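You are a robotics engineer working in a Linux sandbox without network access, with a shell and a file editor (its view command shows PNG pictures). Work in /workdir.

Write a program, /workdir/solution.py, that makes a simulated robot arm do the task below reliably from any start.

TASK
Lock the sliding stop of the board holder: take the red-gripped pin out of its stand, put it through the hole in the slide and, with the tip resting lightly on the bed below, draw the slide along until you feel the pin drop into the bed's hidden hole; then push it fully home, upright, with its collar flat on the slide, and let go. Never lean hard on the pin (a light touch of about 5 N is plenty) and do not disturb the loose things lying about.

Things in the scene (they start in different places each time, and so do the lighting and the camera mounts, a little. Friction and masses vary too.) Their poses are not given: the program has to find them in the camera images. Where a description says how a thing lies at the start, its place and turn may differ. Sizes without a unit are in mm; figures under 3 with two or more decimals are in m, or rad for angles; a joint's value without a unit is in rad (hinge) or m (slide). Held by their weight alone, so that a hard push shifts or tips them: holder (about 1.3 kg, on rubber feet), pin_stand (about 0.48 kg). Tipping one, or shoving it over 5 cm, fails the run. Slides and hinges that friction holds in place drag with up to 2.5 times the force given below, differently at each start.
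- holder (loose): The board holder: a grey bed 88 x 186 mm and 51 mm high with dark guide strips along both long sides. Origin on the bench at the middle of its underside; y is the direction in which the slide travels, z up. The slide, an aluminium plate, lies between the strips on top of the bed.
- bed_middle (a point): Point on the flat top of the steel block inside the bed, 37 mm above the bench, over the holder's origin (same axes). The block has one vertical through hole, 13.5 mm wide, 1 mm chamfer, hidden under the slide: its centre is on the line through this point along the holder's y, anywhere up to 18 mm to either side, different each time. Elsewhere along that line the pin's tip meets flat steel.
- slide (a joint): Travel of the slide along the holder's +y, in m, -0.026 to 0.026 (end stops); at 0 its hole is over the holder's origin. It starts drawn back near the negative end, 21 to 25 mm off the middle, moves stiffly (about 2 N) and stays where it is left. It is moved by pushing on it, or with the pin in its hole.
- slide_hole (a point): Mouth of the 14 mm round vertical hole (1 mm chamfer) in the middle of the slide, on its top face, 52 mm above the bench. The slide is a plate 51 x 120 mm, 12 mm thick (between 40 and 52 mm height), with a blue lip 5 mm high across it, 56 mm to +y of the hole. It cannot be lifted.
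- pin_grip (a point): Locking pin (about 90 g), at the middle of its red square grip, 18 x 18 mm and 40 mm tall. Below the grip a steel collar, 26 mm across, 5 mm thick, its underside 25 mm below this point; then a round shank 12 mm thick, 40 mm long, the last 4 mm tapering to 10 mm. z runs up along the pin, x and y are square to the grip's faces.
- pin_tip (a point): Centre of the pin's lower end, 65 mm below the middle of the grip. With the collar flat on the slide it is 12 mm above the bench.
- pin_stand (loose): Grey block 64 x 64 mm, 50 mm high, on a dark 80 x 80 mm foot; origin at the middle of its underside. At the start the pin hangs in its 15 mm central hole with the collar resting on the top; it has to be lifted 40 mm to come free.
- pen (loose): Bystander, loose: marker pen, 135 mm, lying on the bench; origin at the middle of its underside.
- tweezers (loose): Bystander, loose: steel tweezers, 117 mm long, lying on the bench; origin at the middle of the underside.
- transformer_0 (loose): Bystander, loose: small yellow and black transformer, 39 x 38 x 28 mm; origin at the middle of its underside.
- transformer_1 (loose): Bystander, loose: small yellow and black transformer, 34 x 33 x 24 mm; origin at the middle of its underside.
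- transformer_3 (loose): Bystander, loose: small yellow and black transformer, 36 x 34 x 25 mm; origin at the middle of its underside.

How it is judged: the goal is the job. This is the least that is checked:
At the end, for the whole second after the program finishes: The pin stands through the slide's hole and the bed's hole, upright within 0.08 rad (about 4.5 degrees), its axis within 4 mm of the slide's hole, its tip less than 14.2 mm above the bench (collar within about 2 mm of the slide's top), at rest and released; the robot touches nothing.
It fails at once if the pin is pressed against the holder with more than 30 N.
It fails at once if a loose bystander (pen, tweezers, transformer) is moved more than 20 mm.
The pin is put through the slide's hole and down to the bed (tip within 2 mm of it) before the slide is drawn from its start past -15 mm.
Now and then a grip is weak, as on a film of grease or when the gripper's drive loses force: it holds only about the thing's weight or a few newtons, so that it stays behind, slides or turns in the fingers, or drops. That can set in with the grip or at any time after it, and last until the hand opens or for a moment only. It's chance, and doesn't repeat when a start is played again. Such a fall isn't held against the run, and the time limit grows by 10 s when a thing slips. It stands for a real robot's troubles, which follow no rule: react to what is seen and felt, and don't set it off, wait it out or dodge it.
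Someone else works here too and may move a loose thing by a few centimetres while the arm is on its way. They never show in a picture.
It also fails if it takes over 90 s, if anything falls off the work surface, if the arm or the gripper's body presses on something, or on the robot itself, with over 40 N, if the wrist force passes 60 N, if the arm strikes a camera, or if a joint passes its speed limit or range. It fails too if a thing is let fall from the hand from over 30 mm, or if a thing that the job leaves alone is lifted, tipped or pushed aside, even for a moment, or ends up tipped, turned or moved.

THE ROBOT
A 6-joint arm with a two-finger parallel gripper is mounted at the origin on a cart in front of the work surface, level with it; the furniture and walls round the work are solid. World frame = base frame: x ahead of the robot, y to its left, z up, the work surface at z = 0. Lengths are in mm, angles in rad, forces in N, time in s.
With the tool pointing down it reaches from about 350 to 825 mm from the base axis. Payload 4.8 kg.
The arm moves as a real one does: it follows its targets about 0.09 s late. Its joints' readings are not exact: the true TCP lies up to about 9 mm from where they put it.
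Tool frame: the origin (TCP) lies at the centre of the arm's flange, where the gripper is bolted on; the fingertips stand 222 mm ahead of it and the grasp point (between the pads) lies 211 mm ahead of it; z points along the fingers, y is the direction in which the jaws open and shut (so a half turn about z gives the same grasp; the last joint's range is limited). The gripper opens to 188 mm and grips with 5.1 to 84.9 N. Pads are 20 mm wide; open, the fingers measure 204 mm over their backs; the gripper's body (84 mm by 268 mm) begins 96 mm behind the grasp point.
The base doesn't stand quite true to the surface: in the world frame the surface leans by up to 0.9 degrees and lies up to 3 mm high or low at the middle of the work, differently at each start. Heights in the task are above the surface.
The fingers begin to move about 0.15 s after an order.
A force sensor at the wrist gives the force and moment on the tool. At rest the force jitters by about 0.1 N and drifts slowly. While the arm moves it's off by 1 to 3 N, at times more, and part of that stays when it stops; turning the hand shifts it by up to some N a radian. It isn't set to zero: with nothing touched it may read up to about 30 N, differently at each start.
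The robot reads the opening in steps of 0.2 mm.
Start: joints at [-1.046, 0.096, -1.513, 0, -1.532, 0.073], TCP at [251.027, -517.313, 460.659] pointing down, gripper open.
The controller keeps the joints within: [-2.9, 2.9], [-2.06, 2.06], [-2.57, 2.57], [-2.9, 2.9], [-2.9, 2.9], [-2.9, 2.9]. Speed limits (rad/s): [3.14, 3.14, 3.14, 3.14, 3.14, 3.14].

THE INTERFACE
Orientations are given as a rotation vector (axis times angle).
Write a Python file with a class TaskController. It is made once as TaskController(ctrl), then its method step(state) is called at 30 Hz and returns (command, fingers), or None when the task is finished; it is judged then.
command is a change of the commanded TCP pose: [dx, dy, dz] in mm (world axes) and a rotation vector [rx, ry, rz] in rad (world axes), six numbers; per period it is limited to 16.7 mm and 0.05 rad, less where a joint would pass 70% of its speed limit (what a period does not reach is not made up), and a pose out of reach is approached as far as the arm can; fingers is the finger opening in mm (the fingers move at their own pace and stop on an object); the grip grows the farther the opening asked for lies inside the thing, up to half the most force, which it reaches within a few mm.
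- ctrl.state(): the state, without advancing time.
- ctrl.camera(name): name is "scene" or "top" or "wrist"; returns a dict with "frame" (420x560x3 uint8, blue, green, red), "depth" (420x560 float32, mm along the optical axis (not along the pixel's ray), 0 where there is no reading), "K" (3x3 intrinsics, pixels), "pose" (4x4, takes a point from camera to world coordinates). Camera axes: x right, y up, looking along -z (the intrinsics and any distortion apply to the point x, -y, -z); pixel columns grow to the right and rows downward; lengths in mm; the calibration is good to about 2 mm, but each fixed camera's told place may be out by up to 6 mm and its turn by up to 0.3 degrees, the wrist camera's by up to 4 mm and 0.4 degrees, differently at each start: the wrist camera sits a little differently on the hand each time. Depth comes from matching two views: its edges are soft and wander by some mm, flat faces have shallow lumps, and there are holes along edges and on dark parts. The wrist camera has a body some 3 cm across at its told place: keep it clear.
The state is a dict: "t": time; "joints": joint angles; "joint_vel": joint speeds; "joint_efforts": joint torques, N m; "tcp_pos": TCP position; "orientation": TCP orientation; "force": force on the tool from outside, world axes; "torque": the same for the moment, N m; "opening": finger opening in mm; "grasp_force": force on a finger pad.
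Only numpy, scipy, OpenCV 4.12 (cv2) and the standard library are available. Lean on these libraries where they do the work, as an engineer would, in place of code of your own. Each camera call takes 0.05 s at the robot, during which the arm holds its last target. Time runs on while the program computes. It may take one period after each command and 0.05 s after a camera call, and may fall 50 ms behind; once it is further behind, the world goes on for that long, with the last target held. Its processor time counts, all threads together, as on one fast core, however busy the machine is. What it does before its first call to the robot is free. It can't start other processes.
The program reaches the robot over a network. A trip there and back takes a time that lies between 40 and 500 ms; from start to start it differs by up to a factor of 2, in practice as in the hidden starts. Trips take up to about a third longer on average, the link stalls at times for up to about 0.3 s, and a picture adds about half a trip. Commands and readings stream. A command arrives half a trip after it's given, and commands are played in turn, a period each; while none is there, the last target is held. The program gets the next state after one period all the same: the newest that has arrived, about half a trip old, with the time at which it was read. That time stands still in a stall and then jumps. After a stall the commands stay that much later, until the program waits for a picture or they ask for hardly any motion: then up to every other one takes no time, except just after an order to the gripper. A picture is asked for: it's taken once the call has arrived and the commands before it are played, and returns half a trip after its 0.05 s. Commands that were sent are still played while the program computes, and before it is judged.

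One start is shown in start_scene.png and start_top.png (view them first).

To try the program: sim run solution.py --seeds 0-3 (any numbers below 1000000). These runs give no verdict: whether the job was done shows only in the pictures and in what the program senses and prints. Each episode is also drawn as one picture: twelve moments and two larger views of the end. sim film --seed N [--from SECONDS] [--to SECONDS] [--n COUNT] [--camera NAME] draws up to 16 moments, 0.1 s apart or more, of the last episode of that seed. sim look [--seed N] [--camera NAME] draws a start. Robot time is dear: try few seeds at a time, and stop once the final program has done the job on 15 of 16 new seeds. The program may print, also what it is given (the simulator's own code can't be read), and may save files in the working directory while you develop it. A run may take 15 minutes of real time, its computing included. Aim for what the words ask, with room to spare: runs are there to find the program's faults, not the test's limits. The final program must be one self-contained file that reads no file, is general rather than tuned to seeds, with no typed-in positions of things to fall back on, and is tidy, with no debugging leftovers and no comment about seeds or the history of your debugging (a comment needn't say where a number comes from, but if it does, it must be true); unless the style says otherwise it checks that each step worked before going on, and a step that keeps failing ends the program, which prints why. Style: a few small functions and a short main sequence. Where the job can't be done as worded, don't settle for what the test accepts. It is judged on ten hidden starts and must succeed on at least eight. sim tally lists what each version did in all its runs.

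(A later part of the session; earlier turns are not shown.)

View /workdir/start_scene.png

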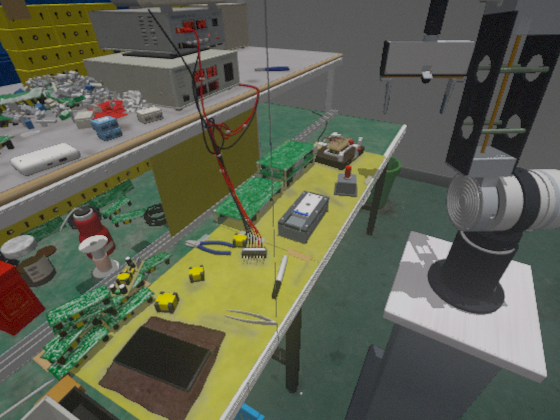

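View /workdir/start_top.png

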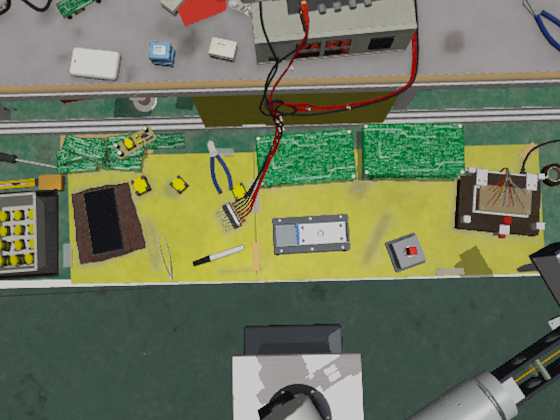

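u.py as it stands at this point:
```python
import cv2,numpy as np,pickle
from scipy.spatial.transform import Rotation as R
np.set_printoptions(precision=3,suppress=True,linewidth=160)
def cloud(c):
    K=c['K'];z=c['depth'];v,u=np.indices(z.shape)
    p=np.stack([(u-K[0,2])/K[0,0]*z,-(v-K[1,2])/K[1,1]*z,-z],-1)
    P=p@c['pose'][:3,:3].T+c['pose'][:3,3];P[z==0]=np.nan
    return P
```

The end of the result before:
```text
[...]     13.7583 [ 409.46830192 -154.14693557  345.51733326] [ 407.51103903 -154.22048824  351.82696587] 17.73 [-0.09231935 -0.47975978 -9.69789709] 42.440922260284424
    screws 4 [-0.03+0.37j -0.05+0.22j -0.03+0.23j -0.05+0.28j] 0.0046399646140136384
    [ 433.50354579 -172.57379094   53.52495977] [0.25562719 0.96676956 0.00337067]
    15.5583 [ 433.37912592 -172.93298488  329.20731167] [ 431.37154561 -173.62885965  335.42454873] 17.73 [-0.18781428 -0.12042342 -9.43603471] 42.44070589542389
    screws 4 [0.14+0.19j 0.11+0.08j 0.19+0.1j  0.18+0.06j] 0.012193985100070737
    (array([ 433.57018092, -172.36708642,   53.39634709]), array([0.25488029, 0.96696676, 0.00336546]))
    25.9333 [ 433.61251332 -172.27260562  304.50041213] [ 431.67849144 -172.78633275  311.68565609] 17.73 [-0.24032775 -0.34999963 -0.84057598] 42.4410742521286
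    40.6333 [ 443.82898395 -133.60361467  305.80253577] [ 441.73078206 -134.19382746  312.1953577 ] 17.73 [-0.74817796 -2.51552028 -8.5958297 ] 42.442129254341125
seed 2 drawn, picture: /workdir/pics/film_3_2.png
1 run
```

```bash
cd /workdir; python3 -c "import matplotlib; print('ok')"; cat > a5.py <<'E'
from u import *
log,p=pickle.load(open('d2.pkl','rb'))
ims=[cv2.resize(p[i][1]['frame'][150:330,200:400],None,fx=2.5,fy=2.5,interpolation=cv2.INTER_CUBIC) for i in (3,4,5,6,7,9)]
cv2.imwrite('m.png',np.vstack([np.hstack(ims[:3]),np.hstack(ims[3:])]))
k=0
for s,c,f,P,tag in log:
    k+=1
    if s['t']>15.5 and (k%8==0 or 23.3<s['t']<25.2 and k%2==0): print(tag,round(s['t'],2),P,s['tcp_pos']-P,s['force'],s['torque'])
E
python3 a5.py
```

View /workdir/m.png

```text
lift 15.7 [ 433.383 -172.887  329.214] [-2.052 -0.737  6.216] [-0.029 -0.097 -9.379] [ 0.16  -0.043  0.004]
lift 15.95 [ 433.426 -172.357  329.293] [-2.127 -1.244  6.141] [-0.041 -0.103 -9.447] [ 0.152 -0.058  0.002]
lift 16.22 [ 433.429 -172.311  329.3  ] [-2.256 -1.25   6.135] [-0.073 -0.147 -9.345] [ 0.165 -0.058  0.005]
lift 16.49 [ 433.429 -172.311  329.3  ] [-2.294 -1.236  6.125] [-0.016 -0.134 -9.506] [ 0.152 -0.045  0.001]
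down 16.76 [ 433.44  -172.309  327.9  ] [-2.308 -1.241  7.532] [-0.033 -0.162 -9.471] [ 0.146 -0.048 -0.001]
down 17.02 [ 433.452 -172.306  326.3  ] [-2.326 -1.245  9.127] [-0.03  -0.157 -9.513] [ 0.153 -0.046 -0.006]
down 17.3 [ 433.463 -172.304  324.7  ] [-1.564 -0.809 10.134] [ 0.03  -0.008 -9.481] [ 0.167 -0.053 -0.003]
down 17.55 [ 433.475 -172.301  323.1  ] [-1.515 -0.759  9.948] [-0.03  -0.166 -9.668] [ 0.158 -0.039  0.008]
down 17.82 [ 433.487 -172.299  321.5  ] [-1.958 -0.629  9.054] [ 0.048 -0.313 -9.57 ] [ 0.168 -0.042  0.007]
down 18.09 [ 433.499 -172.296  319.9  ] [-2.063 -0.611  8.799] [ 0.066 -0.324 -9.504] [ 0.151 -0.055  0.007]
down 18.35 [ 433.511 -172.294  318.3  ] [-2.092 -0.607  8.806] [ 0.182 -0.236 -9.335] [ 0.146 -0.037  0.003]
down 18.6 [ 433.522 -172.291  316.7  ] [-2.102 -0.612  8.889] [-0.081 -0.113 -9.621] [ 0.157 -0.054 -0.   ]
down 18.89 [ 433.534 -172.289  315.1  ] [-2.093 -0.616  8.75 ] [ 0.01  -0.07  -9.555] [ 0.163 -0.043 -0.011]
down 19.16 [ 433.546 -172.286  313.5  ] [-2.099 -0.628  8.752] [-0.223  0.002 -9.526] [ 0.161 -0.042 -0.012]
down 19.41 [ 433.558 -172.284  311.9  ] [-2.096 -0.627  9.063] [-0.102 -0.16  -9.794] [ 0.159 -0.041  0.004]
down 19.69 [ 433.564 -172.283  311.05 ] [-2.103 -0.636  8.198] [-0.236 -0.336 -9.701] [ 0.159 -0.054 -0.004]
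down 19.95 [ 433.567 -172.282  310.65 ] [-2.1   -0.642  7.044] [ 0.144 -0.162 -9.848] [ 0.157 -0.049  0.005]
down 20.23 [ 433.57  -172.281  310.25 ] [-2.093 -0.642  6.695] [-0.098 -0.315 -9.842] [ 0.133 -0.04   0.001]
down 20.49 [ 433.573 -172.281  309.85 ] [-2.086 -0.568  6.671] [-0.13  -0.234 -9.811] [ 0.153 -0.037  0.   ]
down 20.73 [ 433.576 -172.28   309.45 ] [-2.077 -0.562  6.714] [-0.142 -0.252 -9.868] [ 0.163 -0.057 -0.012]
down 21.01 [ 433.579 -172.28   309.05 ] [-2.08  -0.568  6.694] [-0.004 -0.215 -9.671] [ 0.156 -0.051 -0.009]
down 21.26 [ 433.582 -172.279  308.65 ] [-2.076 -0.562  6.726] [-0.173 -0.104 -9.746] [ 0.162 -0.048  0.001]
down 21.57 [ 433.585 -172.278  308.25 ] [-2.086 -0.562  6.648] [-0.093 -0.281 -9.76 ] [ 0.157 -0.049  0.002]
down 21.82 [ 433.588 -172.278  307.85 ] [-2.083 -0.569  6.686] [ 0.039 -0.291 -9.65 ] [ 0.161 -0.05  -0.003]
down 22.07 [ 433.591 -172.277  307.45 ] [-2.08  -0.565  6.701] [ 0.103 -0.525 -9.565] [ 0.154 -0.051 -0.007]
down 22.36 [ 433.594 -172.277  307.05 ] [-2.09  -0.578  6.652] [ 0.029 -0.356 -9.588] [ 0.151 -0.042 -0.002]
down 22.62 [ 433.597 -172.276  306.65 ] [-2.081 -0.569  6.676] [-0.008 -0.577 -9.638] [ 0.168 -0.048 -0.007]
down 22.9 [ 433.6   -172.275  306.25 ] [-2.076 -0.57   6.673] [-0.101 -0.518 -9.529] [ 0.15  -0.05  -0.006]
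down 23.16 [ 433.603 -172.275  305.85 ] [-2.101 -0.664  6.697] [-0.078 -0.391 -9.384] [ 0.165 -0.042  0.005]
down 23.37 [ 433.605 -172.274  305.55 ] [-2.108 -0.67   6.684] [-0.133 -0.291 -9.232] [ 0.156 -0.044 -0.005]
down 23.43 [ 433.606 -172.274  305.45 ] [-2.099 -0.665  6.685] [-0.083 -0.369 -9.439] [ 0.164 -0.048 -0.003]
down 23.49 [ 433.606 -172.274  305.35 ] [-2.101 -0.662  6.696] [-0.178 -0.494 -9.303] [ 0.155 -0.048 -0.002]
down 23.55 [ 433.607 -172.274  305.25 ] [-2.103 -0.672  6.717] [-0.176 -0.489 -9.391] [ 0.149 -0.047  0.003]
down 23.62 [ 433.608 -172.274  305.15 ] [-2.101 -0.673  6.718] [-0.102 -0.407 -9.3  ] [ 0.161 -0.043 -0.001]
down 23.68 [ 433.608 -172.273  305.05 ] [-2.101 -0.677  6.752] [-0.187 -0.345 -8.951] [ 0.162 -0.035 -0.001]
down 23.76 [ 433.609 -172.273  304.95 ] [-2.004 -0.537  6.847] [-0.292 -0.319 -8.455] [ 0.125 -0.006 -0.009]
down 23.81 [ 433.61  -172.273  304.85 ] [-1.981 -0.513  6.947] [-0.599 -0.723 -7.961] [ 0.095  0.015 -0.007]
down 23.9 [ 433.611 -172.273  304.75 ] [-1.974 -0.494  7.026] [-0.544 -0.697 -7.149] [ 0.082  0.022 -0.007]
down 23.95 [ 433.611 -172.273  304.65 ] [-1.965 -0.497  7.124] [-0.504 -0.642 -6.687] [0.104 0.015 0.005]
down 24.01 [ 433.612 -172.273  304.55 ] [-1.96  -0.501  7.214] [-0.464 -0.604 -6.127] [ 0.111  0.011 -0.004]
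hold 24.08 [ 433.613 -172.273  304.5  ] [-1.963 -0.498  7.237] [-0.396 -0.554 -5.112] [0.129 0.008 0.009]
hold 24.16 [ 433.613 -172.273  304.5  ] [-1.953 -0.505  7.23 ] [-0.4   -0.442 -4.102] [ 0.149 -0.014  0.007]
hold 24.21 [ 433.613 -172.273  304.5  ] [-1.954 -0.509  7.209] [-0.388 -0.426 -3.446] [ 0.175 -0.     0.001]
hold 24.28 [ 433.613 -172.273  304.5  ] [-1.943 -0.5    7.192] [-0.35  -0.404 -2.318] [ 0.188 -0.007  0.003]
hold 24.37 [ 433.613 -172.273  304.5  ] [-1.936 -0.504  7.176] [-0.275 -0.311 -1.028] [ 0.211 -0.031  0.001]
hold 24.43 [ 433.613 -172.273  304.5  ] [-1.934 -0.507  7.173] [-0.335 -0.278 -0.768] [ 0.209 -0.029 -0.003]
hold 24.48 [ 433.613 -172.273  304.5  ] [-1.933 -0.504  7.165] [-0.364 -0.272 -0.772] [ 0.218 -0.007  0.001]
hold 24.57 [ 433.613 -172.273  304.5  ] [-1.938 -0.508  7.172] [-0.291 -0.222 -0.775] [ 0.213 -0.019 -0.003]
hold 24.62 [ 433.613 -172.273  304.5  ] [-1.935 -0.51   7.18 ] [-0.251 -0.277 -0.751] [ 0.22  -0.036 -0.008]
hold 24.68 [ 433.613 -172.273  304.5  ] [-1.935 -0.507  7.178] [-0.336 -0.232 -0.841] [ 0.219 -0.012 -0.003]
hold 24.76 [ 433.613 -172.273  304.5  ] [-1.932 -0.51   7.18 ] [-0.329 -0.294 -0.805] [ 0.22  -0.02  -0.005]
hold 24.82 [ 433.613 -172.273  304.5  ] [-1.938 -0.508  7.168] [-0.305 -0.292 -0.842] [ 0.219 -0.022  0.002]
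hold 24.88 [ 433.613 -172.273  304.5  ] [-1.941 -0.507  7.166] [-0.246 -0.319 -0.769] [ 0.215 -0.008 -0.008]
hold 24.97 [ 433.613 -172.273  304.5  ] [-1.94  -0.511  7.168] [-0.331 -0.264 -0.826] [ 0.215 -0.021 -0.009]
hold 25.03 [ 433.613 -172.273  304.5  ] [-1.936 -0.508  7.166] [-0.285 -0.332 -0.797] [ 0.213 -0.032 -0.01 ]
hold 25.06 [ 433.613 -172.273  304.5  ] [-1.934 -0.518  7.179] [-0.277 -0.335 -0.822] [ 0.217 -0.033 -0.   ]
hold 25.06 [ 433.613 -172.273  304.5  ] [-1.934 -0.518  7.179] [-0.277 -0.335 -0.822] [ 0.217 -0.033 -0.   ]
hold 25.3 [ 433.613 -172.273  304.5  ] [-1.937 -0.512  7.173] [-0.285 -0.295 -0.9  ] [ 0.228 -0.025 -0.005]
hold 25.55 [ 433.613 -172.273  304.5  ] [-1.934 -0.508  7.182] [-0.407 -0.35  -0.871] [ 0.223 -0.022 -0.001]
draw 26.16 [ 433.817 -171.499  304.56 ] [-2.141 -1.286  7.104] [-0.314 -0.329 -0.894] [ 0.207 -0.042  0.007]
draw 26.37 [ 434.021 -170.726  304.619] [-2.324 -1.996  7.049] [-0.385 -0.66  -1.062] [ 0.116  0.007 -0.003]
draw 26.7 [ 434.225 -169.953  304.672] [-2.434 -2.547  7.007] [-0.668 -1.468 -1.474] [-0.082  0.063  0.001]
draw 26.98 [ 434.429 -169.179  304.725] [-2.636 -3.336  6.978] [-0.771 -1.547 -1.378] [-0.073  0.06  -0.001]
draw 27.23 [ 434.633 -168.406  304.791] [-2.87  -4.089  6.869] [-0.459 -1.583  0.033] [-0.072  0.001  0.014]
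draw 27.48 [ 434.837 -167.633  304.867] [-3.078 -4.852  6.776] [-0.444 -1.539  0.331] [-0.073 -0.006 -0.   ]
draw 27.76 [ 435.041 -166.859  304.951] [-3.278 -5.612  6.703] [-0.462 -1.486  0.759] [-0.085  0.     0.011]
draw 28.03 [ 435.245 -166.086  305.034] [-3.307 -5.95   6.622] [-0.568 -2.16   0.553] [-0.268  0.06  -0.007]
draw 28.29 [ 435.449 -165.313  305.116] [-3.326 -6.261  6.536] [-0.651 -2.147  0.491] [-0.277  0.055  0.001]
draw 28.57 [ 435.653 -164.539  305.196] [-3.329 -6.536  6.459] [-0.5   -2.213  0.274] [-0.278  0.062  0.011]
draw 28.84 [ 435.857 -163.766  305.273] [-3.332 -6.81   6.39 ] [-0.348 -2.235  0.248] [-0.286  0.064  0.009]
draw 29.1 [ 436.061 -162.993  305.35 ] [-3.355 -7.099  6.312] [-0.567 -2.776  0.333] [-0.453  0.128 -0.006]
draw 29.37 [ 436.264 -162.22   305.431] [-3.277 -7.128  6.23 ] [-0.779 -2.907  0.562] [-0.473  0.182  0.007]
draw 29.62 [ 436.468 -161.446  305.515] [-3.221 -7.221  6.157] [-1.111 -3.388  0.468] [-0.6    0.207  0.006]
draw 29.89 [ 436.672 -160.673  305.589] [-3.254 -7.588  6.097] [-1.535 -4.256 -0.281] [-0.864  0.286 -0.003]
draw 30.18 [ 436.876 -159.9    305.67 ] [-3.292 -7.851  6.002] [-1.428 -4.593  0.709] [-1.034  0.276  0.005]
draw 30.43 [ 437.08  -159.126  305.759] [-3.254 -7.964  5.904] [-1.529 -4.811  1.164] [-1.078  0.343  0.006]
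draw 30.63 [ 437.284 -158.353  305.852] [-3.252 -8.164  5.823] [-1.811 -4.948  1.246] [-1.075  0.332  0.012]
draw 30.97 [ 437.488 -157.58   305.947] [-3.151 -8.027  5.725] [-1.616 -5.045  1.521] [-1.098  0.341  0.006]
draw 31.24 [ 437.692 -156.807  306.044] [-3.159 -8.229  5.637] [-1.498 -5.208  1.56 ] [-1.111  0.327  0.014]
draw 31.48 [ 437.895 -156.033  306.141] [-3.129 -8.314  5.543] [-1.441 -4.927  1.387] [-1.124  0.328  0.006]
draw 31.77 [ 438.099 -155.26   306.24 ] [-3.059 -8.259  5.453] [-1.367 -4.973  1.501] [-1.112  0.333  0.002]
draw 32.03 [ 438.303 -154.487  306.335] [-3.074 -8.237  5.386] [-1.433 -4.343  0.107] [-1.038  0.262  0.001]
draw 32.31 [ 438.507 -153.713  306.414] [-3.121 -8.162  5.31 ] [-1.128 -4.502  0.325] [-1.058  0.253  0.009]
draw 32.57 [ 438.711 -152.94   306.491] [-3.124 -8.163  5.249] [-1.434 -4.614  0.046] [-1.04   0.28   0.006]
draw 32.83 [ 438.915 -152.167  306.565] [-3.126 -8.176  5.181] [-1.537 -4.488 -0.063] [-1.021  0.295  0.006]
draw 33.08 [ 439.119 -151.394  306.633] [-3.123 -8.16   5.116] [-1.298 -4.499 -0.374] [-1.009  0.227  0.007]
draw 33.37 [ 439.323 -150.62   306.698] [-3.096 -8.073  5.058] [-1.19  -4.375 -0.72 ] [-0.981  0.234  0.007]
draw 33.62 [ 439.527 -149.847  306.758] [-3.097 -8.086  4.991] [-1.235 -4.319 -0.938] [-0.957  0.21  -0.001]
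draw 33.91 [ 439.731 -149.074  306.816] [-3.074 -8.011  4.922] [-1.256 -4.469 -1.148] [-0.938  0.208  0.001]
draw 34.17 [ 439.935 -148.3    306.87 ] [-3.069 -7.992  4.859] [-0.937 -4.301 -1.473] [-0.926  0.213 -0.001]
draw 34.44 [ 440.139 -147.527  306.918] [-3.06  -7.983  4.812] [-0.97  -4.187 -1.726] [-0.921  0.205  0.   ]
draw 34.69 [ 440.344 -146.754  306.961] [-3.063 -8.012  4.745] [-0.906 -4.071 -2.245] [-0.939  0.203  0.002]
draw 34.98 [ 440.548 -145.98   306.996] [-3.04  -7.522  4.693] [-1.012 -3.937 -3.722] [-0.842  0.178  0.009]
draw 35.21 [ 440.753 -145.207  306.933] [-2.878 -4.519  4.409] [ -0.293  -6.041 -11.002] [-1.449  0.018  0.001]
draw 35.49 [ 440.958 -144.433  306.868] [-2.537 -1.507  5.199] [ 0.801 -2.978 -9.299] [-0.615 -0.302 -0.011]
draw 35.76 [ 441.163 -143.66   306.792] [-2.655 -1.193  5.4  ] [  1.076  -2.416 -10.05 ] [-0.378 -0.323  0.004]
draw 36.03 [ 441.368 -142.886  306.714] [-2.761 -1.531  5.66 ] [ 1.065 -1.086 -9.938] [-0.076 -0.296  0.015]
draw 36.31 [ 441.573 -142.113  306.637] [-2.815 -1.89   5.85 ] [ 0.498 -0.989 -9.955] [-0.071 -0.19  -0.006]
draw 36.54 [ 441.778 -141.339  306.56 ] [-2.866 -2.277  6.008] [ 0.194 -1.83  -9.78 ] [-0.255 -0.144  0.005]
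draw 36.83 [ 441.983 -140.565  306.482] [-2.844 -2.378  6.138] [ 0.124 -2.438 -9.98 ] [-0.46  -0.095 -0.012]
draw 37.1 [ 442.188 -139.792  306.405] [-2.767 -2.258  6.236] [ 0.183 -2.588 -9.78 ] [-0.442 -0.087  0.008]
draw 37.36 [ 442.393 -139.018  306.328] [-2.724 -2.267  6.344] [ 0.102 -2.159 -9.66 ] [-0.449 -0.088  0.002]
draw 37.59 [ 442.599 -138.245  306.251] [-2.599 -2.389  6.431] [-0.165 -2.447 -9.358] [-0.439 -0.001  0.012]
draw 37.89 [ 442.804 -137.471  306.176] [-2.476 -2.193  6.457] [-0.576 -2.51  -9.025] [-0.42   0.083  0.005]
draw 38.16 [ 443.009 -136.698  306.104] [-2.442 -2.182  6.519] [-0.543 -2.329 -9.254] [-0.39   0.117  0.007]
draw 38.42 [ 443.214 -135.924  306.03 ] [-2.421 -2.175  6.582] [-0.605 -2.549 -9.204] [-0.395  0.113 -0.002]
draw 38.71 [ 443.419 -135.151  305.956] [-2.373 -2.13   6.655] [-0.762 -2.445 -9.224] [-0.416  0.111  0.002]
draw 38.98 [ 443.624 -134.377  305.88 ] [-2.399 -2.112  6.93 ] [ -0.619  -2.346 -10.1  ] [-0.422  0.122 -0.001]
draw 39.23 [ 443.829 -133.604  305.803] [-2.4   -2.145  7.   ] [ -0.626  -2.274 -10.06 ] [-0.403  0.116  0.004]
hold 39.5 [ 443.829 -133.604  305.803] [-2.174 -1.374  7.01 ] [ -0.765  -2.508 -10.109] [-0.404  0.101  0.007]
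hold 39.77 [ 443.829 -133.604  305.803] [-2.052 -0.63   6.636] [-0.537 -2.46  -9.287] [-0.404  0.087 -0.006]
hold 40.02 [ 443.829 -133.604  305.803] [-2.09  -0.598  6.421] [-0.724 -2.462 -9.162] [-0.394  0.078  0.008]
Traceback (most recent call last):
  File "<string>", line 1, in <module>
    import matplotlib; print('ok')
    ^^^^^^^^^^^^^^^^^
ModuleNotFoundError: No module named 'matplotlib'
```

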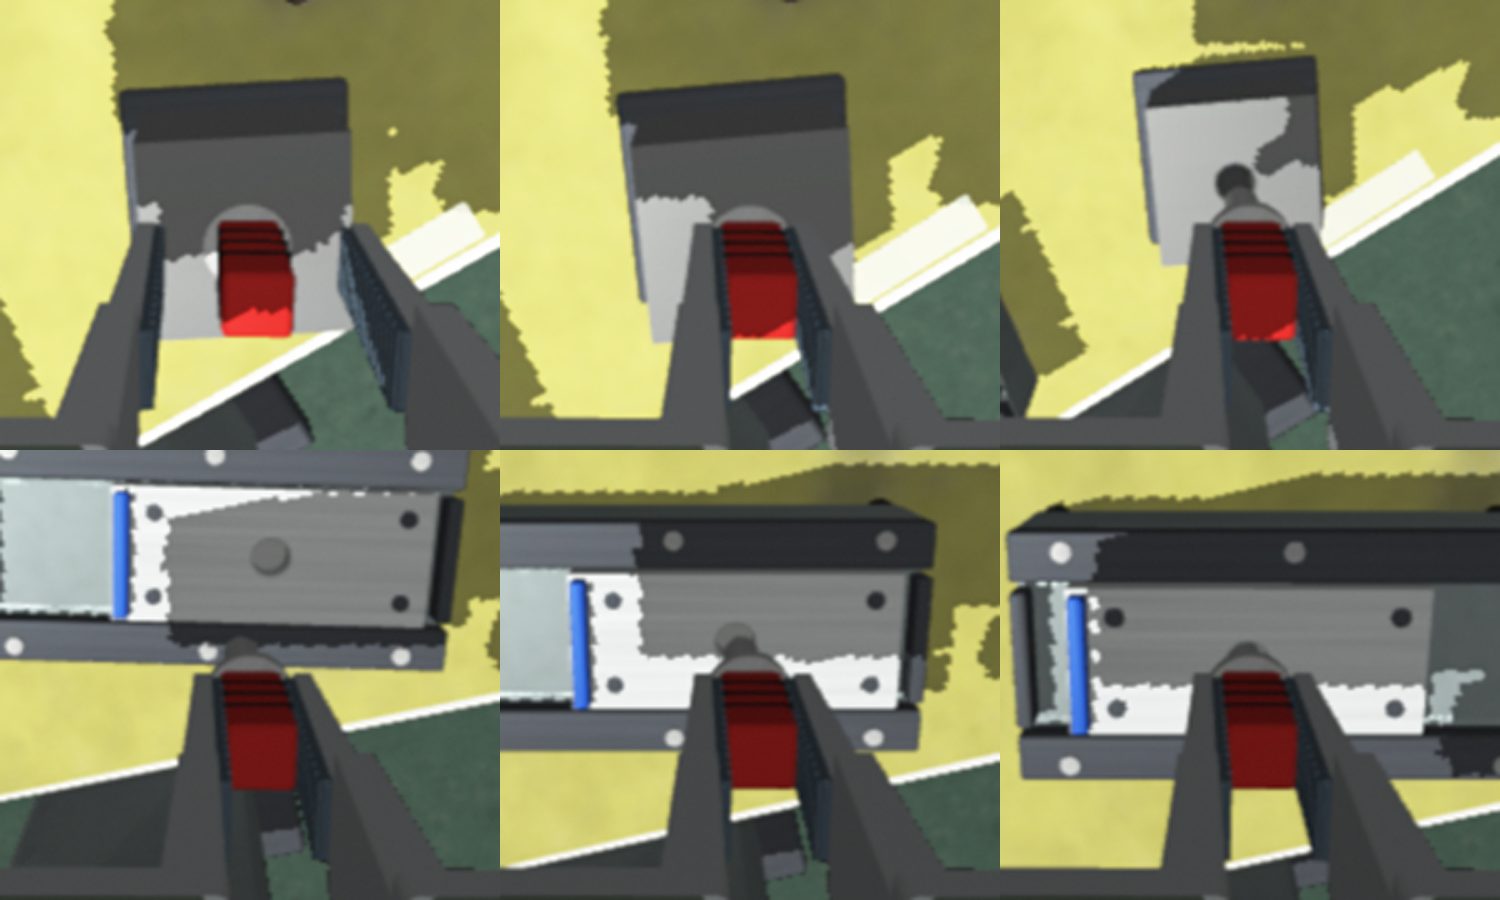

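```bash
cd /workdir; cat > a6.py <<'E'
from u import *
np.set_printoptions(precision=2,suppress=True,linewidth=200)
log,p=pickle.load(open('d2.pkl','rb'))
k=0
ref=[s for s,*_ in log if s['t']>16.4][0];R0=R.from_rotvec(ref['orientation']);print(ref['joints'],ref['joint_efforts'])
for s,c,f,P,tag in log:
    k+=1
    if s['t']>16.3 and (k%12==0 or (23.6<s['t']<24.6 or 34.6<s['t']<35.8) and k%3==0):
        r=R.from_rotvec(s['orientation']);tip=s['tcp_pos']+r.apply([0,0,274])
        print(round(s['t'],2),tip,(r*R0.inv()).as_rotvec()*1000,(s['joints']-ref['joints'])*1000,s['joint_efforts']-ref['joint_efforts'],s['force']-ref['force'])
for s,c,f,P,tag in log[:75:3]: print(s['t'],P,s['tcp_pos']-P)
E
python3 a6.py
```

```text
[-0.29 -0.14 -1.98  0.   -1.29 -0.03] [ 0.4  -6.64 25.56 -0.76 -0.8   0.1 ]
16.49 [ 432.9  -173.16   61.43] [ 0.02  0.01 -0.  ] [ 0.01  0.02  0.02  0.02 -0.02  0.01] [ 0.54 -0.16  0.01  0.04  0.   -0.02] [-0.07 -0.03 -0.11]
16.79 [ 432.9  -173.16   61.43] [ 0.02  0.01 -0.01] [ 0.01  0.03  0.02  0.02 -0.02  0.01] [ 2.98 -0.68 -0.05  0.39  0.04 -0.1 ] [ 0.   -0.06 -0.1 ]
17.3 [ 434.2  -172.71   60.84] [ 0.06 -1.96  1.  ] [1.19 1.24 0.03 0.65 3.07 0.01] [ 3.55  1.98 -8.76  0.61  1.54 -0.1 ] [-0.02  0.1  -0.09]
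17.69 [ 433.75 -172.49   57.58] [ 0.33 -1.16  1.11] [ 1.33  3.33 -4.41  0.69  8.76  0.01] [  3.59   1.86 -11.5    0.65   1.61  -0.18] [-0.1  -0.28 -0.22]
18.09 [ 433.33 -172.38   54.71] [ 0.52 -0.47  1.08] [ 1.33  5.26 -8.26  0.68 13.81  0.01] [  3.52   1.84 -11.57   0.68   1.56  -0.25] [ 0.01 -0.22 -0.11]
18.49 [ 433.3  -172.37   52.26] [ 0.54 -0.39  1.27] [  1.35   7.23 -11.23   0.68  18.68  -0.18] [  3.37   1.8  -11.56   0.74   1.52  -0.22] [-0.11  0.03 -0.07]
18.89 [ 433.32 -172.37   49.86] [ 0.54 -0.4   1.25] [  1.34   9.24 -14.11   0.68  23.57  -0.19] [  3.33   1.81 -11.63   0.75   1.55  -0.23] [-0.05  0.04 -0.16]
19.3 [ 433.29 -172.37   47.5 ] [ 0.55 -0.31  1.24] [  1.34  11.23 -16.91   0.67  28.27  -0.19] [  3.33   1.77 -11.68   0.76   1.57  -0.22] [-0.13 -0.   -0.11]
19.69 [ 433.33 -172.39   45.26] [ 0.53 -0.39  1.19] [  1.33  13.17 -19.54   0.68  32.93  -0.17] [  3.41   1.73 -11.68   0.83   1.53  -0.24] [-0.29 -0.23 -0.31]
20.09 [ 433.34 -172.4    43.17] [ 0.51 -0.37  1.2 ] [  1.33  15.   -21.95   0.66  37.16  -0.18] [  3.47   1.66 -11.66   0.88   1.56  -0.22] [-0.17 -0.08 -0.36]
20.49 [ 433.4  -172.19   42.53] [ 1.   -0.51  1.04] [  1.33  15.54 -22.68   1.2   38.42  -0.19] [  3.62   1.67 -11.76   0.46   1.57  -0.21] [-0.19 -0.13 -0.42]
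20.9 [ 433.41 -172.18   41.91] [ 1.04 -0.54  1.01] [  1.33  16.1  -23.38   1.25  39.7   -0.19] [  3.72   1.7  -11.73   0.15   1.56  -0.18] [-0.25 -0.36 -0.32]
21.26 [ 433.43 -172.18   41.38] [ 1.03 -0.56  1.01] [  1.35  16.57 -23.98   1.25  40.79  -0.18] [  3.87   1.71 -11.74  -0.14   1.54  -0.19] [-0.23  0.   -0.35]
21.68 [ 433.44 -172.18   40.75] [ 1.02 -0.57  1.03] [  1.36  17.14 -24.71   1.24  42.11  -0.18] [  4.02   1.7  -11.75  -0.44   1.58  -0.15] [-0.21 -0.14 -0.15]
22.07 [ 433.42 -172.18   40.16] [ 1.03 -0.53  1.01] [  1.35  17.67 -25.38   1.24  43.27  -0.18] [  4.13   1.67 -11.74  -0.77   1.59  -0.16] [ 0.05 -0.42 -0.17]
22.48 [ 433.42 -172.19   39.54] [ 1.02 -0.54  0.99] [  1.34  18.22 -26.11   1.23  44.55  -0.18] [  4.31   1.65 -11.74  -1.09   1.53  -0.16] [-0.01 -0.35 -0.32]
22.9 [ 433.45 -172.19   38.93] [ 1.01 -0.58  1.01] [  1.35  18.78 -26.79   1.24  45.83  -0.19] [  4.5    1.69 -11.8   -1.42   1.56  -0.18] [-0.16 -0.41 -0.14]
23.28 [ 433.36 -172.44   38.36] [ 0.41 -0.35  1.19] [  1.34  19.32 -27.48   0.57  47.01  -0.18] [  4.7    1.62 -11.76  -1.16   1.55  -0.14] [-0.27 -0.34  0.08]
23.68 [ 433.38 -172.46   37.81] [ 0.4  -0.37  1.19] [  1.33  19.84 -28.09   0.57  48.17  -0.19] [  4.94   1.79 -11.93  -1.01   1.58  -0.12] [-0.24 -0.24  0.44]
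23.78 [ 433.53 -172.33   37.8 ] [ 0.27 -0.52  1.64] [  1.76  19.9  -28.08   0.48  48.39  -0.18] [  3.7    2.05 -12.18  -0.99   1.61  -0.13] [-0.47 -0.46  1.25]
23.9 [ 433.52 -172.33   37.78] [ 0.2  -0.44  1.75] [  1.84  19.94 -28.07   0.39  48.37  -0.18] [  3.74   2.43 -12.64  -0.9    1.63  -0.12] [-0.6  -0.59  2.24]
23.98 [ 433.52 -172.34   37.76] [ 0.18 -0.39  1.75] [  1.85  20.   -28.06   0.36  48.38  -0.17] [  3.5    2.78 -13.01  -0.84   1.61  -0.13] [-0.6  -0.58  3.02]
24.08 [ 433.51 -172.34   37.74] [ 0.17 -0.34  1.78] [  1.86  20.05 -28.05   0.33  48.38  -0.18] [  3.21   3.26 -13.57  -0.78   1.64  -0.11] [-0.45 -0.45  4.28]
24.18 [ 433.52 -172.35   37.73] [ 0.15 -0.32  1.79] [  1.86  20.1  -28.03   0.3   48.4   -0.18] [  2.92   3.83 -14.16  -0.72   1.59  -0.15] [-0.36 -0.28  5.62]
24.28 [ 433.51 -172.35   37.7 ] [ 0.15 -0.27  1.84] [  1.88  20.17 -28.04   0.28  48.42  -0.2 ] [  2.65   4.45 -14.86  -0.63   1.59  -0.12] [-0.41 -0.3   7.07]
24.4 [ 433.48 -172.36   37.67] [ 0.14 -0.19  1.83] [  1.87  20.21 -28.06   0.25  48.41  -0.18] [  2.45   4.98 -15.49  -0.6    1.61  -0.13] [-0.37 -0.24  8.52]
24.48 [ 433.5  -172.36   37.67] [ 0.13 -0.2   1.85] [  1.89  20.24 -28.03   0.24  48.43  -0.18] [  2.41   5.01 -15.52  -0.6    1.63  -0.12] [-0.42 -0.16  8.62]
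24.59 [ 433.51 -172.36   37.69] [ 0.13 -0.23  1.84] [  1.88  20.22 -28.02   0.26  48.42  -0.2 ] [  2.43   5.02 -15.53  -0.58   1.63  -0.1 ] [-0.32 -0.23  8.61]
24.88 [ 433.5  -172.36   37.67] [ 0.13 -0.21  1.83] [  1.88  20.22 -28.04   0.25  48.43  -0.18] [  2.4    5.   -15.48  -0.59   1.61  -0.12] [-0.3  -0.21  8.62]
25.3 [ 433.51 -172.36   37.68] [ 0.14 -0.23  1.83] [  1.87  20.22 -28.03   0.26  48.43  -0.2 ] [  2.41   5.03 -15.49  -0.57   1.65  -0.16] [-0.34 -0.19  8.49]
26.03 [ 433.51 -172.36   37.68] [ 0.14 -0.22  1.84] [  1.88  20.23 -28.02   0.26  48.42  -0.19] [  2.44   4.99 -15.49  -0.58   1.61  -0.15] [-0.29 -0.2   8.52]
26.37 [ 433.5  -172.33   37.67] [ 0.03 -0.14  1.81] [  2.05  20.24 -28.04   0.12  48.4    0.05] [  3.75   4.12 -15.72  -0.59   1.57   0.01] [-0.44 -0.55  8.33]
26.81 [ 433.54 -172.29   37.69] [-0.58  0.08  0.73] [  2.76  20.24 -28.07  -0.58  48.41   2.05] [  4.11   2.87 -16.09  -0.38   1.54   0.06] [-0.82 -1.4   8.16]
27.23 [ 433.5  -172.29   37.67] [-0.64  0.11 -1.92] [  2.8   20.17 -28.19  -0.65  48.46   4.77] [  4.11   1.28 -16.08  -0.4    1.41   0.03] [-0.51 -1.47  9.42]
27.63 [ 433.5  -172.29   37.66] [-0.65  0.11 -2.28] [  2.82  20.15 -28.23  -0.67  48.48   5.16] [  4.09  -0.26 -16.29  -0.44   1.34   0.06] [-0.57 -1.5   9.88]
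28.03 [ 433.52 -172.24   37.66] [-2.14  0.67 -1.97] [  4.37  20.13 -28.4   -2.35  48.52   6.92] [  4.45  -1.82 -16.28  -0.04   1.24   0.07] [-0.62 -2.05  9.94]
28.36 [ 433.52 -172.23   37.66] [-4.23  1.51 -1.29] [  6.43  20.13 -28.64  -4.73  48.53   9.05] [  4.44  -3.1  -16.21   0.     1.15   0.05] [-0.67 -1.99  9.83]
28.84 [ 433.53 -172.23   37.67] [-7.41  2.77 -0.21] [  9.54  20.16 -28.95  -8.33  48.55  12.22] [  4.5   -4.93 -16.09  -0.02   1.02   0.06] [-0.4  -2.13  9.64]
29.22 [ 433.74 -171.63   37.67] [-8.22  3.16 -0.22] [ 11.71  20.16 -29.05  -9.28  48.49  14.7 ] [  4.85  -6.34 -16.27   0.22   0.92   0.06] [-0.79 -2.88  9.96]
29.62 [ 434.11 -170.57   37.68] [-8.34  3.3  -0.25] [ 14.28  20.16 -29.05  -9.46  48.37  17.35] [  5.13  -7.83 -16.58   0.26   0.8    0.02] [-1.17 -3.28  9.86]
30.03 [ 434.14 -170.46   37.67] [-10.19   4.04  -0.2 ] [ 16.32  20.16 -29.27 -11.56  48.38  20.  ] [  5.92  -9.32 -16.34   0.91   0.72   0.03] [-1.45 -4.7  10.  ]
30.43 [ 434.44 -169.6    37.68] [-10.56   4.2   -0.26] [ 18.66  20.12 -29.35 -12.    48.34  22.54] [  6.02 -10.69 -16.48   0.99   0.58   0.03] [-1.58 -4.7  10.56]
30.63 [ 434.62 -169.03   37.69] [-10.57   4.3   -0.29] [ 19.98  20.11 -29.34 -12.04  48.22  23.91] [  6.06 -11.43 -16.54   1.01   0.54   0.05] [-1.87 -4.84 10.64]
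31.24 [ 435.03 -167.53   37.69] [-10.5    4.64  -0.34] [ 23.37  20.08 -29.36 -12.08  47.83  27.35] [  6.12 -13.28 -16.84   0.96   0.34   0.05] [-1.55 -5.1  10.95]
31.63 [ 435.33 -166.4    37.71] [-10.44   4.91  -0.33] [ 25.91  20.08 -29.32 -12.1   47.49  29.89] [  6.11 -14.61 -16.98   0.99   0.24   0.08] [-1.47 -4.81 10.83]
32.03 [ 435.62 -165.14   37.73] [-10.21   5.01  -0.39] [ 28.54  19.8  -29.52 -11.91  47.23  32.51] [  5.94 -13.8  -16.25   0.99   0.09   0.04] [-1.49 -4.23  9.5 ]
32.42 [ 435.94 -163.96   37.74] [-10.28   4.75  -0.3 ] [ 31.18  19.18 -30.06 -11.92  47.41  35.07] [  5.95 -13.98 -16.22   0.96  -0.05   0.03] [-1.3  -4.53  9.53]
32.83 [ 436.26 -162.78   37.76] [-10.27   4.72  -0.27] [ 33.82  18.85 -30.33 -11.91  47.35  37.68] [  5.94 -14.14 -16.01   0.95  -0.11   0.04] [-1.59 -4.38  9.33]
33.23 [ 436.57 -161.49   37.76] [-10.13   4.78  -0.24] [ 36.57  18.57 -30.58 -11.8   47.19  40.36] [  5.78 -14.39 -15.93   0.93  -0.01   0.06] [-1.36 -4.43  8.76]
33.62 [ 436.89 -160.32   37.76] [-10.09   4.78  -0.2 ] [ 39.17  18.29 -30.81 -11.76  47.13  42.92] [  5.72 -14.54 -15.73   0.94  -0.02   0.01] [-1.29 -4.21  8.45]
34.03 [ 437.21 -159.08   37.74] [-10.02   4.78  -0.2 ] [ 41.87  18.03 -31.08 -11.7   47.09  45.59] [  5.73 -14.73 -15.55   0.92  -0.04   0.05] [-1.04 -4.17  8.06]
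34.44 [ 437.55 -157.86   37.74] [-9.97  4.75 -0.18] [ 44.57  17.77 -31.32 -11.66  47.06  48.26] [  5.64 -14.92 -15.42   0.96  -0.08   0.04] [-1.03 -4.08  7.67]
34.61 [ 437.69 -157.37   37.72] [-9.97  4.73 -0.17] [ 45.67  17.69 -31.42 -11.65  47.09  49.35] [  5.62 -15.   -15.33   0.92  -0.06  -0.01] [-1.04 -4.03  7.4 ]
34.73 [ 437.76 -157.02   37.71] [-9.93  4.75 -0.2 ] [ 46.42  17.61 -31.52 -11.62  47.08  50.12] [  5.73 -15.04 -15.3    0.95  -0.06   0.06] [-0.9  -4.06  7.34]
34.82 [ 437.85 -156.73   37.7 ] [-9.91  4.74 -0.18] [ 47.04  17.57 -31.57 -11.6   47.09  50.71] [  5.72 -15.11 -15.26   0.9   -0.06   0.07] [-1.01 -4.08  7.22]
34.94 [ 437.97 -156.26   37.69] [-9.96  4.61 -0.48] [ 48.12  17.31 -31.82 -11.62  47.21  52.09] [  6.14 -15.77 -14.97   1.93  -0.02   0.03] [-1.31 -4.44  6.47]
35.03 [ 438.56 -154.14   37.56] [-7.79  3.08 -0.43] [ 50.64  16.21 -32.82  -9.03  48.05  53.75] [  5.56 -16.78 -13.69   2.07  -0.03   0.07] [-1.33 -3.8   2.56]
35.14 [ 439.2  -151.16   36.92] [-4.51  1.53 -0.37] [ 54.01  15.32 -34.5   -5.29  49.57  55.89] [  6.12 -19.27 -11.78   2.15  -0.41   0.05] [-0.45 -4.91 -1.42]
35.21 [ 439.22 -150.67   37.35] [-4.86  1.55  0.45] [ 55.34  14.44 -34.49  -5.66  48.73  56.52] [  6.73 -19.29 -11.14   2.72  -0.54   0.05] [-0.35 -5.93 -1.61]
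35.34 [ 439.88 -147.31   38.02] [-0.24  0.13  0.79] [ 58.38  12.76 -34.2   -0.59  47.06  57.63] [  4.4  -17.12 -10.24   1.52  -0.39   0.02] [ 0.3  -2.64  1.59]
35.4 [ 440.11 -146.24   38.06] [ 1.17 -0.34  0.86] [ 59.4   12.39 -34.3    0.97  46.92  58.09] [  4.75 -18.08  -9.7    1.53  -0.55   0.05] [ 0.22 -2.72  0.53]
35.52 [ 440.71 -143.6    38.09] [ 5.77 -1.64 -0.12] [ 60.93  11.88 -34.24   5.99  46.56  59.04] [  4.77 -18.14  -8.66   1.05  -0.71   0.03] [ 0.41 -2.67  0.48]
35.62 [ 440.75 -143.09   38.11] [ 6.1  -1.58 -0.14] [ 61.75  11.71 -34.32   6.31  46.35  59.78] [  4.75 -18.59  -7.91   0.07  -0.87   0.04] [ 1.17 -2.7  -0.74]
35.73 [ 440.57 -142.92   38.17] [ 5.74 -0.94  0.06] [ 62.45  11.61 -34.34   5.78  45.73  60.45] [  4.43 -18.57  -7.18  -0.41  -0.74   0.03] [ 1.12 -2.34 -0.72]
36.03 [ 440.24 -143.19   38.38] [3.07 0.49 0.91] [ 64.4   11.39 -34.4    2.69  44.8   62.52] [  3.88 -18.7   -5.08  -0.96  -0.48   0.06] [ 1.01 -0.98 -0.55]
36.42 [ 440.31 -143.17   38.53] [0.94 1.04 1.16] [ 66.51  11.26 -34.45   0.36  44.68  65.09] [  4.08 -18.77  -3.06  -0.84  -0.09   0.03] [ 0.26 -1.21 -0.67]
36.83 [ 440.57 -142.6    38.62] [-0.15  1.22  1.25] [ 68.85  11.17 -34.46  -0.82  44.67  67.71] [  4.69 -18.81  -1.75  -0.08   0.5    0.02] [ 0.07 -2.33 -0.59]
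37.24 [ 441.   -141.28   38.66] [-0.16  1.17  1.53] [ 71.86  11.08 -34.47  -0.83  44.65  70.44] [  4.67 -18.79  -1.24   0.71   1.28   0.06] [ 0.05 -2.31 -0.53]
37.59 [ 441.68 -140.35   38.69] [-0.35  0.31  1.56] [ 74.16  11.03 -34.46  -0.83  45.48  72.71] [  4.69 -18.93  -1.46   1.33   1.46   0.03] [-0.22 -2.34  0.03]
38.04 [ 442.29 -138.69   38.62] [ 0.5  -0.21  1.23] [ 77.09  11.02 -34.51   0.14  45.85  75.67] [  4.72 -19.41  -2.47   1.39   1.66   0.03] [-0.74 -2.3   0.32]
38.42 [ 442.59 -137.54   38.62] [ 0.63 -0.1   1.19] [ 79.59  11.03 -34.5    0.23  45.72  78.19] [  4.71 -20.16  -4.06   1.35   1.63   0.05] [-0.66 -2.44  0.19]
38.84 [ 442.93 -136.33   38.63] [ 0.66 -0.01  1.2 ] [ 82.32  11.01 -34.48   0.23  45.6   80.9 ] [  4.71 -21.14  -6.55   1.38   1.66   0.03] [-0.78 -2.17  0.1 ]
39.23 [ 443.28 -135.19   38.81] [ 0.65 -0.31  1.16] [ 84.86  10.52 -34.58   0.27  45.52  83.48] [  4.73 -18.38  -9.32   1.34   1.67   0.06] [-0.68 -2.17 -0.67]
39.63 [ 443.59 -134.02   38.79] [ 0.63 -0.27  1.2 ] [ 87.51  10.45 -34.67   0.22  45.52  86.09] [  4.7  -16.92 -11.92   1.3    1.65   0.01] [-0.65 -2.4   0.01]
40.02 [ 443.68 -133.66   38.23] [ 0.57 -0.64  1.2 ] [ 88.31  10.47 -35.76   0.23  47.    86.9 ] [  4.69 -15.33 -11.99   1.31   1.57   0.07] [-0.78 -2.35  0.23]
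0.0 [ 253.27 -516.53  454.37] [-0.16 -0.17  0.09]
0.5917 [ 255.6  -514.05  453.09] [-2.41 -2.6   0.88]
0.6917 [ 260.45 -508.9   450.43] [-7.25 -7.73  3.48]
0.7583 [ 267.47 -501.44  446.57] [-14.26 -15.21   7.58]
0.8917 [ 276.33 -492.02  441.71] [-22.88 -23.97  12.9 ]
1.0 [ 286.69 -481.    436.01] [-32.02 -31.56  18.6 ]
1.075 [ 298.23 -468.73  429.68] [-38.05 -38.21  23.17]
1.1833 [ 310.61 -455.58  422.88] [-41.16 -41.67  25.46]
1.2667 [ 323.49 -441.89  415.81] [-45.81 -46.69  28.15]
1.3833 [ 336.53 -428.02  408.65] [-45.83 -46.84  28.3 ]
1.4917 [ 349.41 -414.34  401.58] [-45.49 -46.57  28.22]
1.6 [ 361.79 -401.18  394.78] [-43.97 -45.04  27.47]
1.7 [ 373.33 -388.92  388.44] [-42.46 -43.51  26.69]
1.8 [ 383.69 -377.9   382.75] [-39.78 -40.75  25.33]
1.875 [ 392.56 -368.48  377.89] [-38.87 -39.89  25.04]
1.9917 [ 399.58 -361.02  374.03] [-30.76 -31.47  21.32]
2.0833 [ 404.42 -355.87  371.37] [-24.74 -25.    18.73]
2.2 [ 406.75 -353.39  370.09] [-16.64 -15.91  14.98]
2.2833 [ 406.92 -353.21  370.  ] [-10.82  -9.35  12.47]
2.3917 [ 406.92 -353.21  370.  ] [-5.25 -3.07 10.27]
2.4917 [ 406.92 -353.21  370.  ] [-2.54 -0.35  8.35]
2.5917 [ 406.92 -353.21  370.  ] [-2.05 -0.1   7.38]
2.6833 [ 406.92 -353.21  370.  ] [-1.94 -0.19  6.93]
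3.5083 [ 406.76 -353.47  368.68] [-1.6  -0.01  7.58]
3.6 [ 406.03 -354.66  362.59] [-0.85  1.22 13.63]
```

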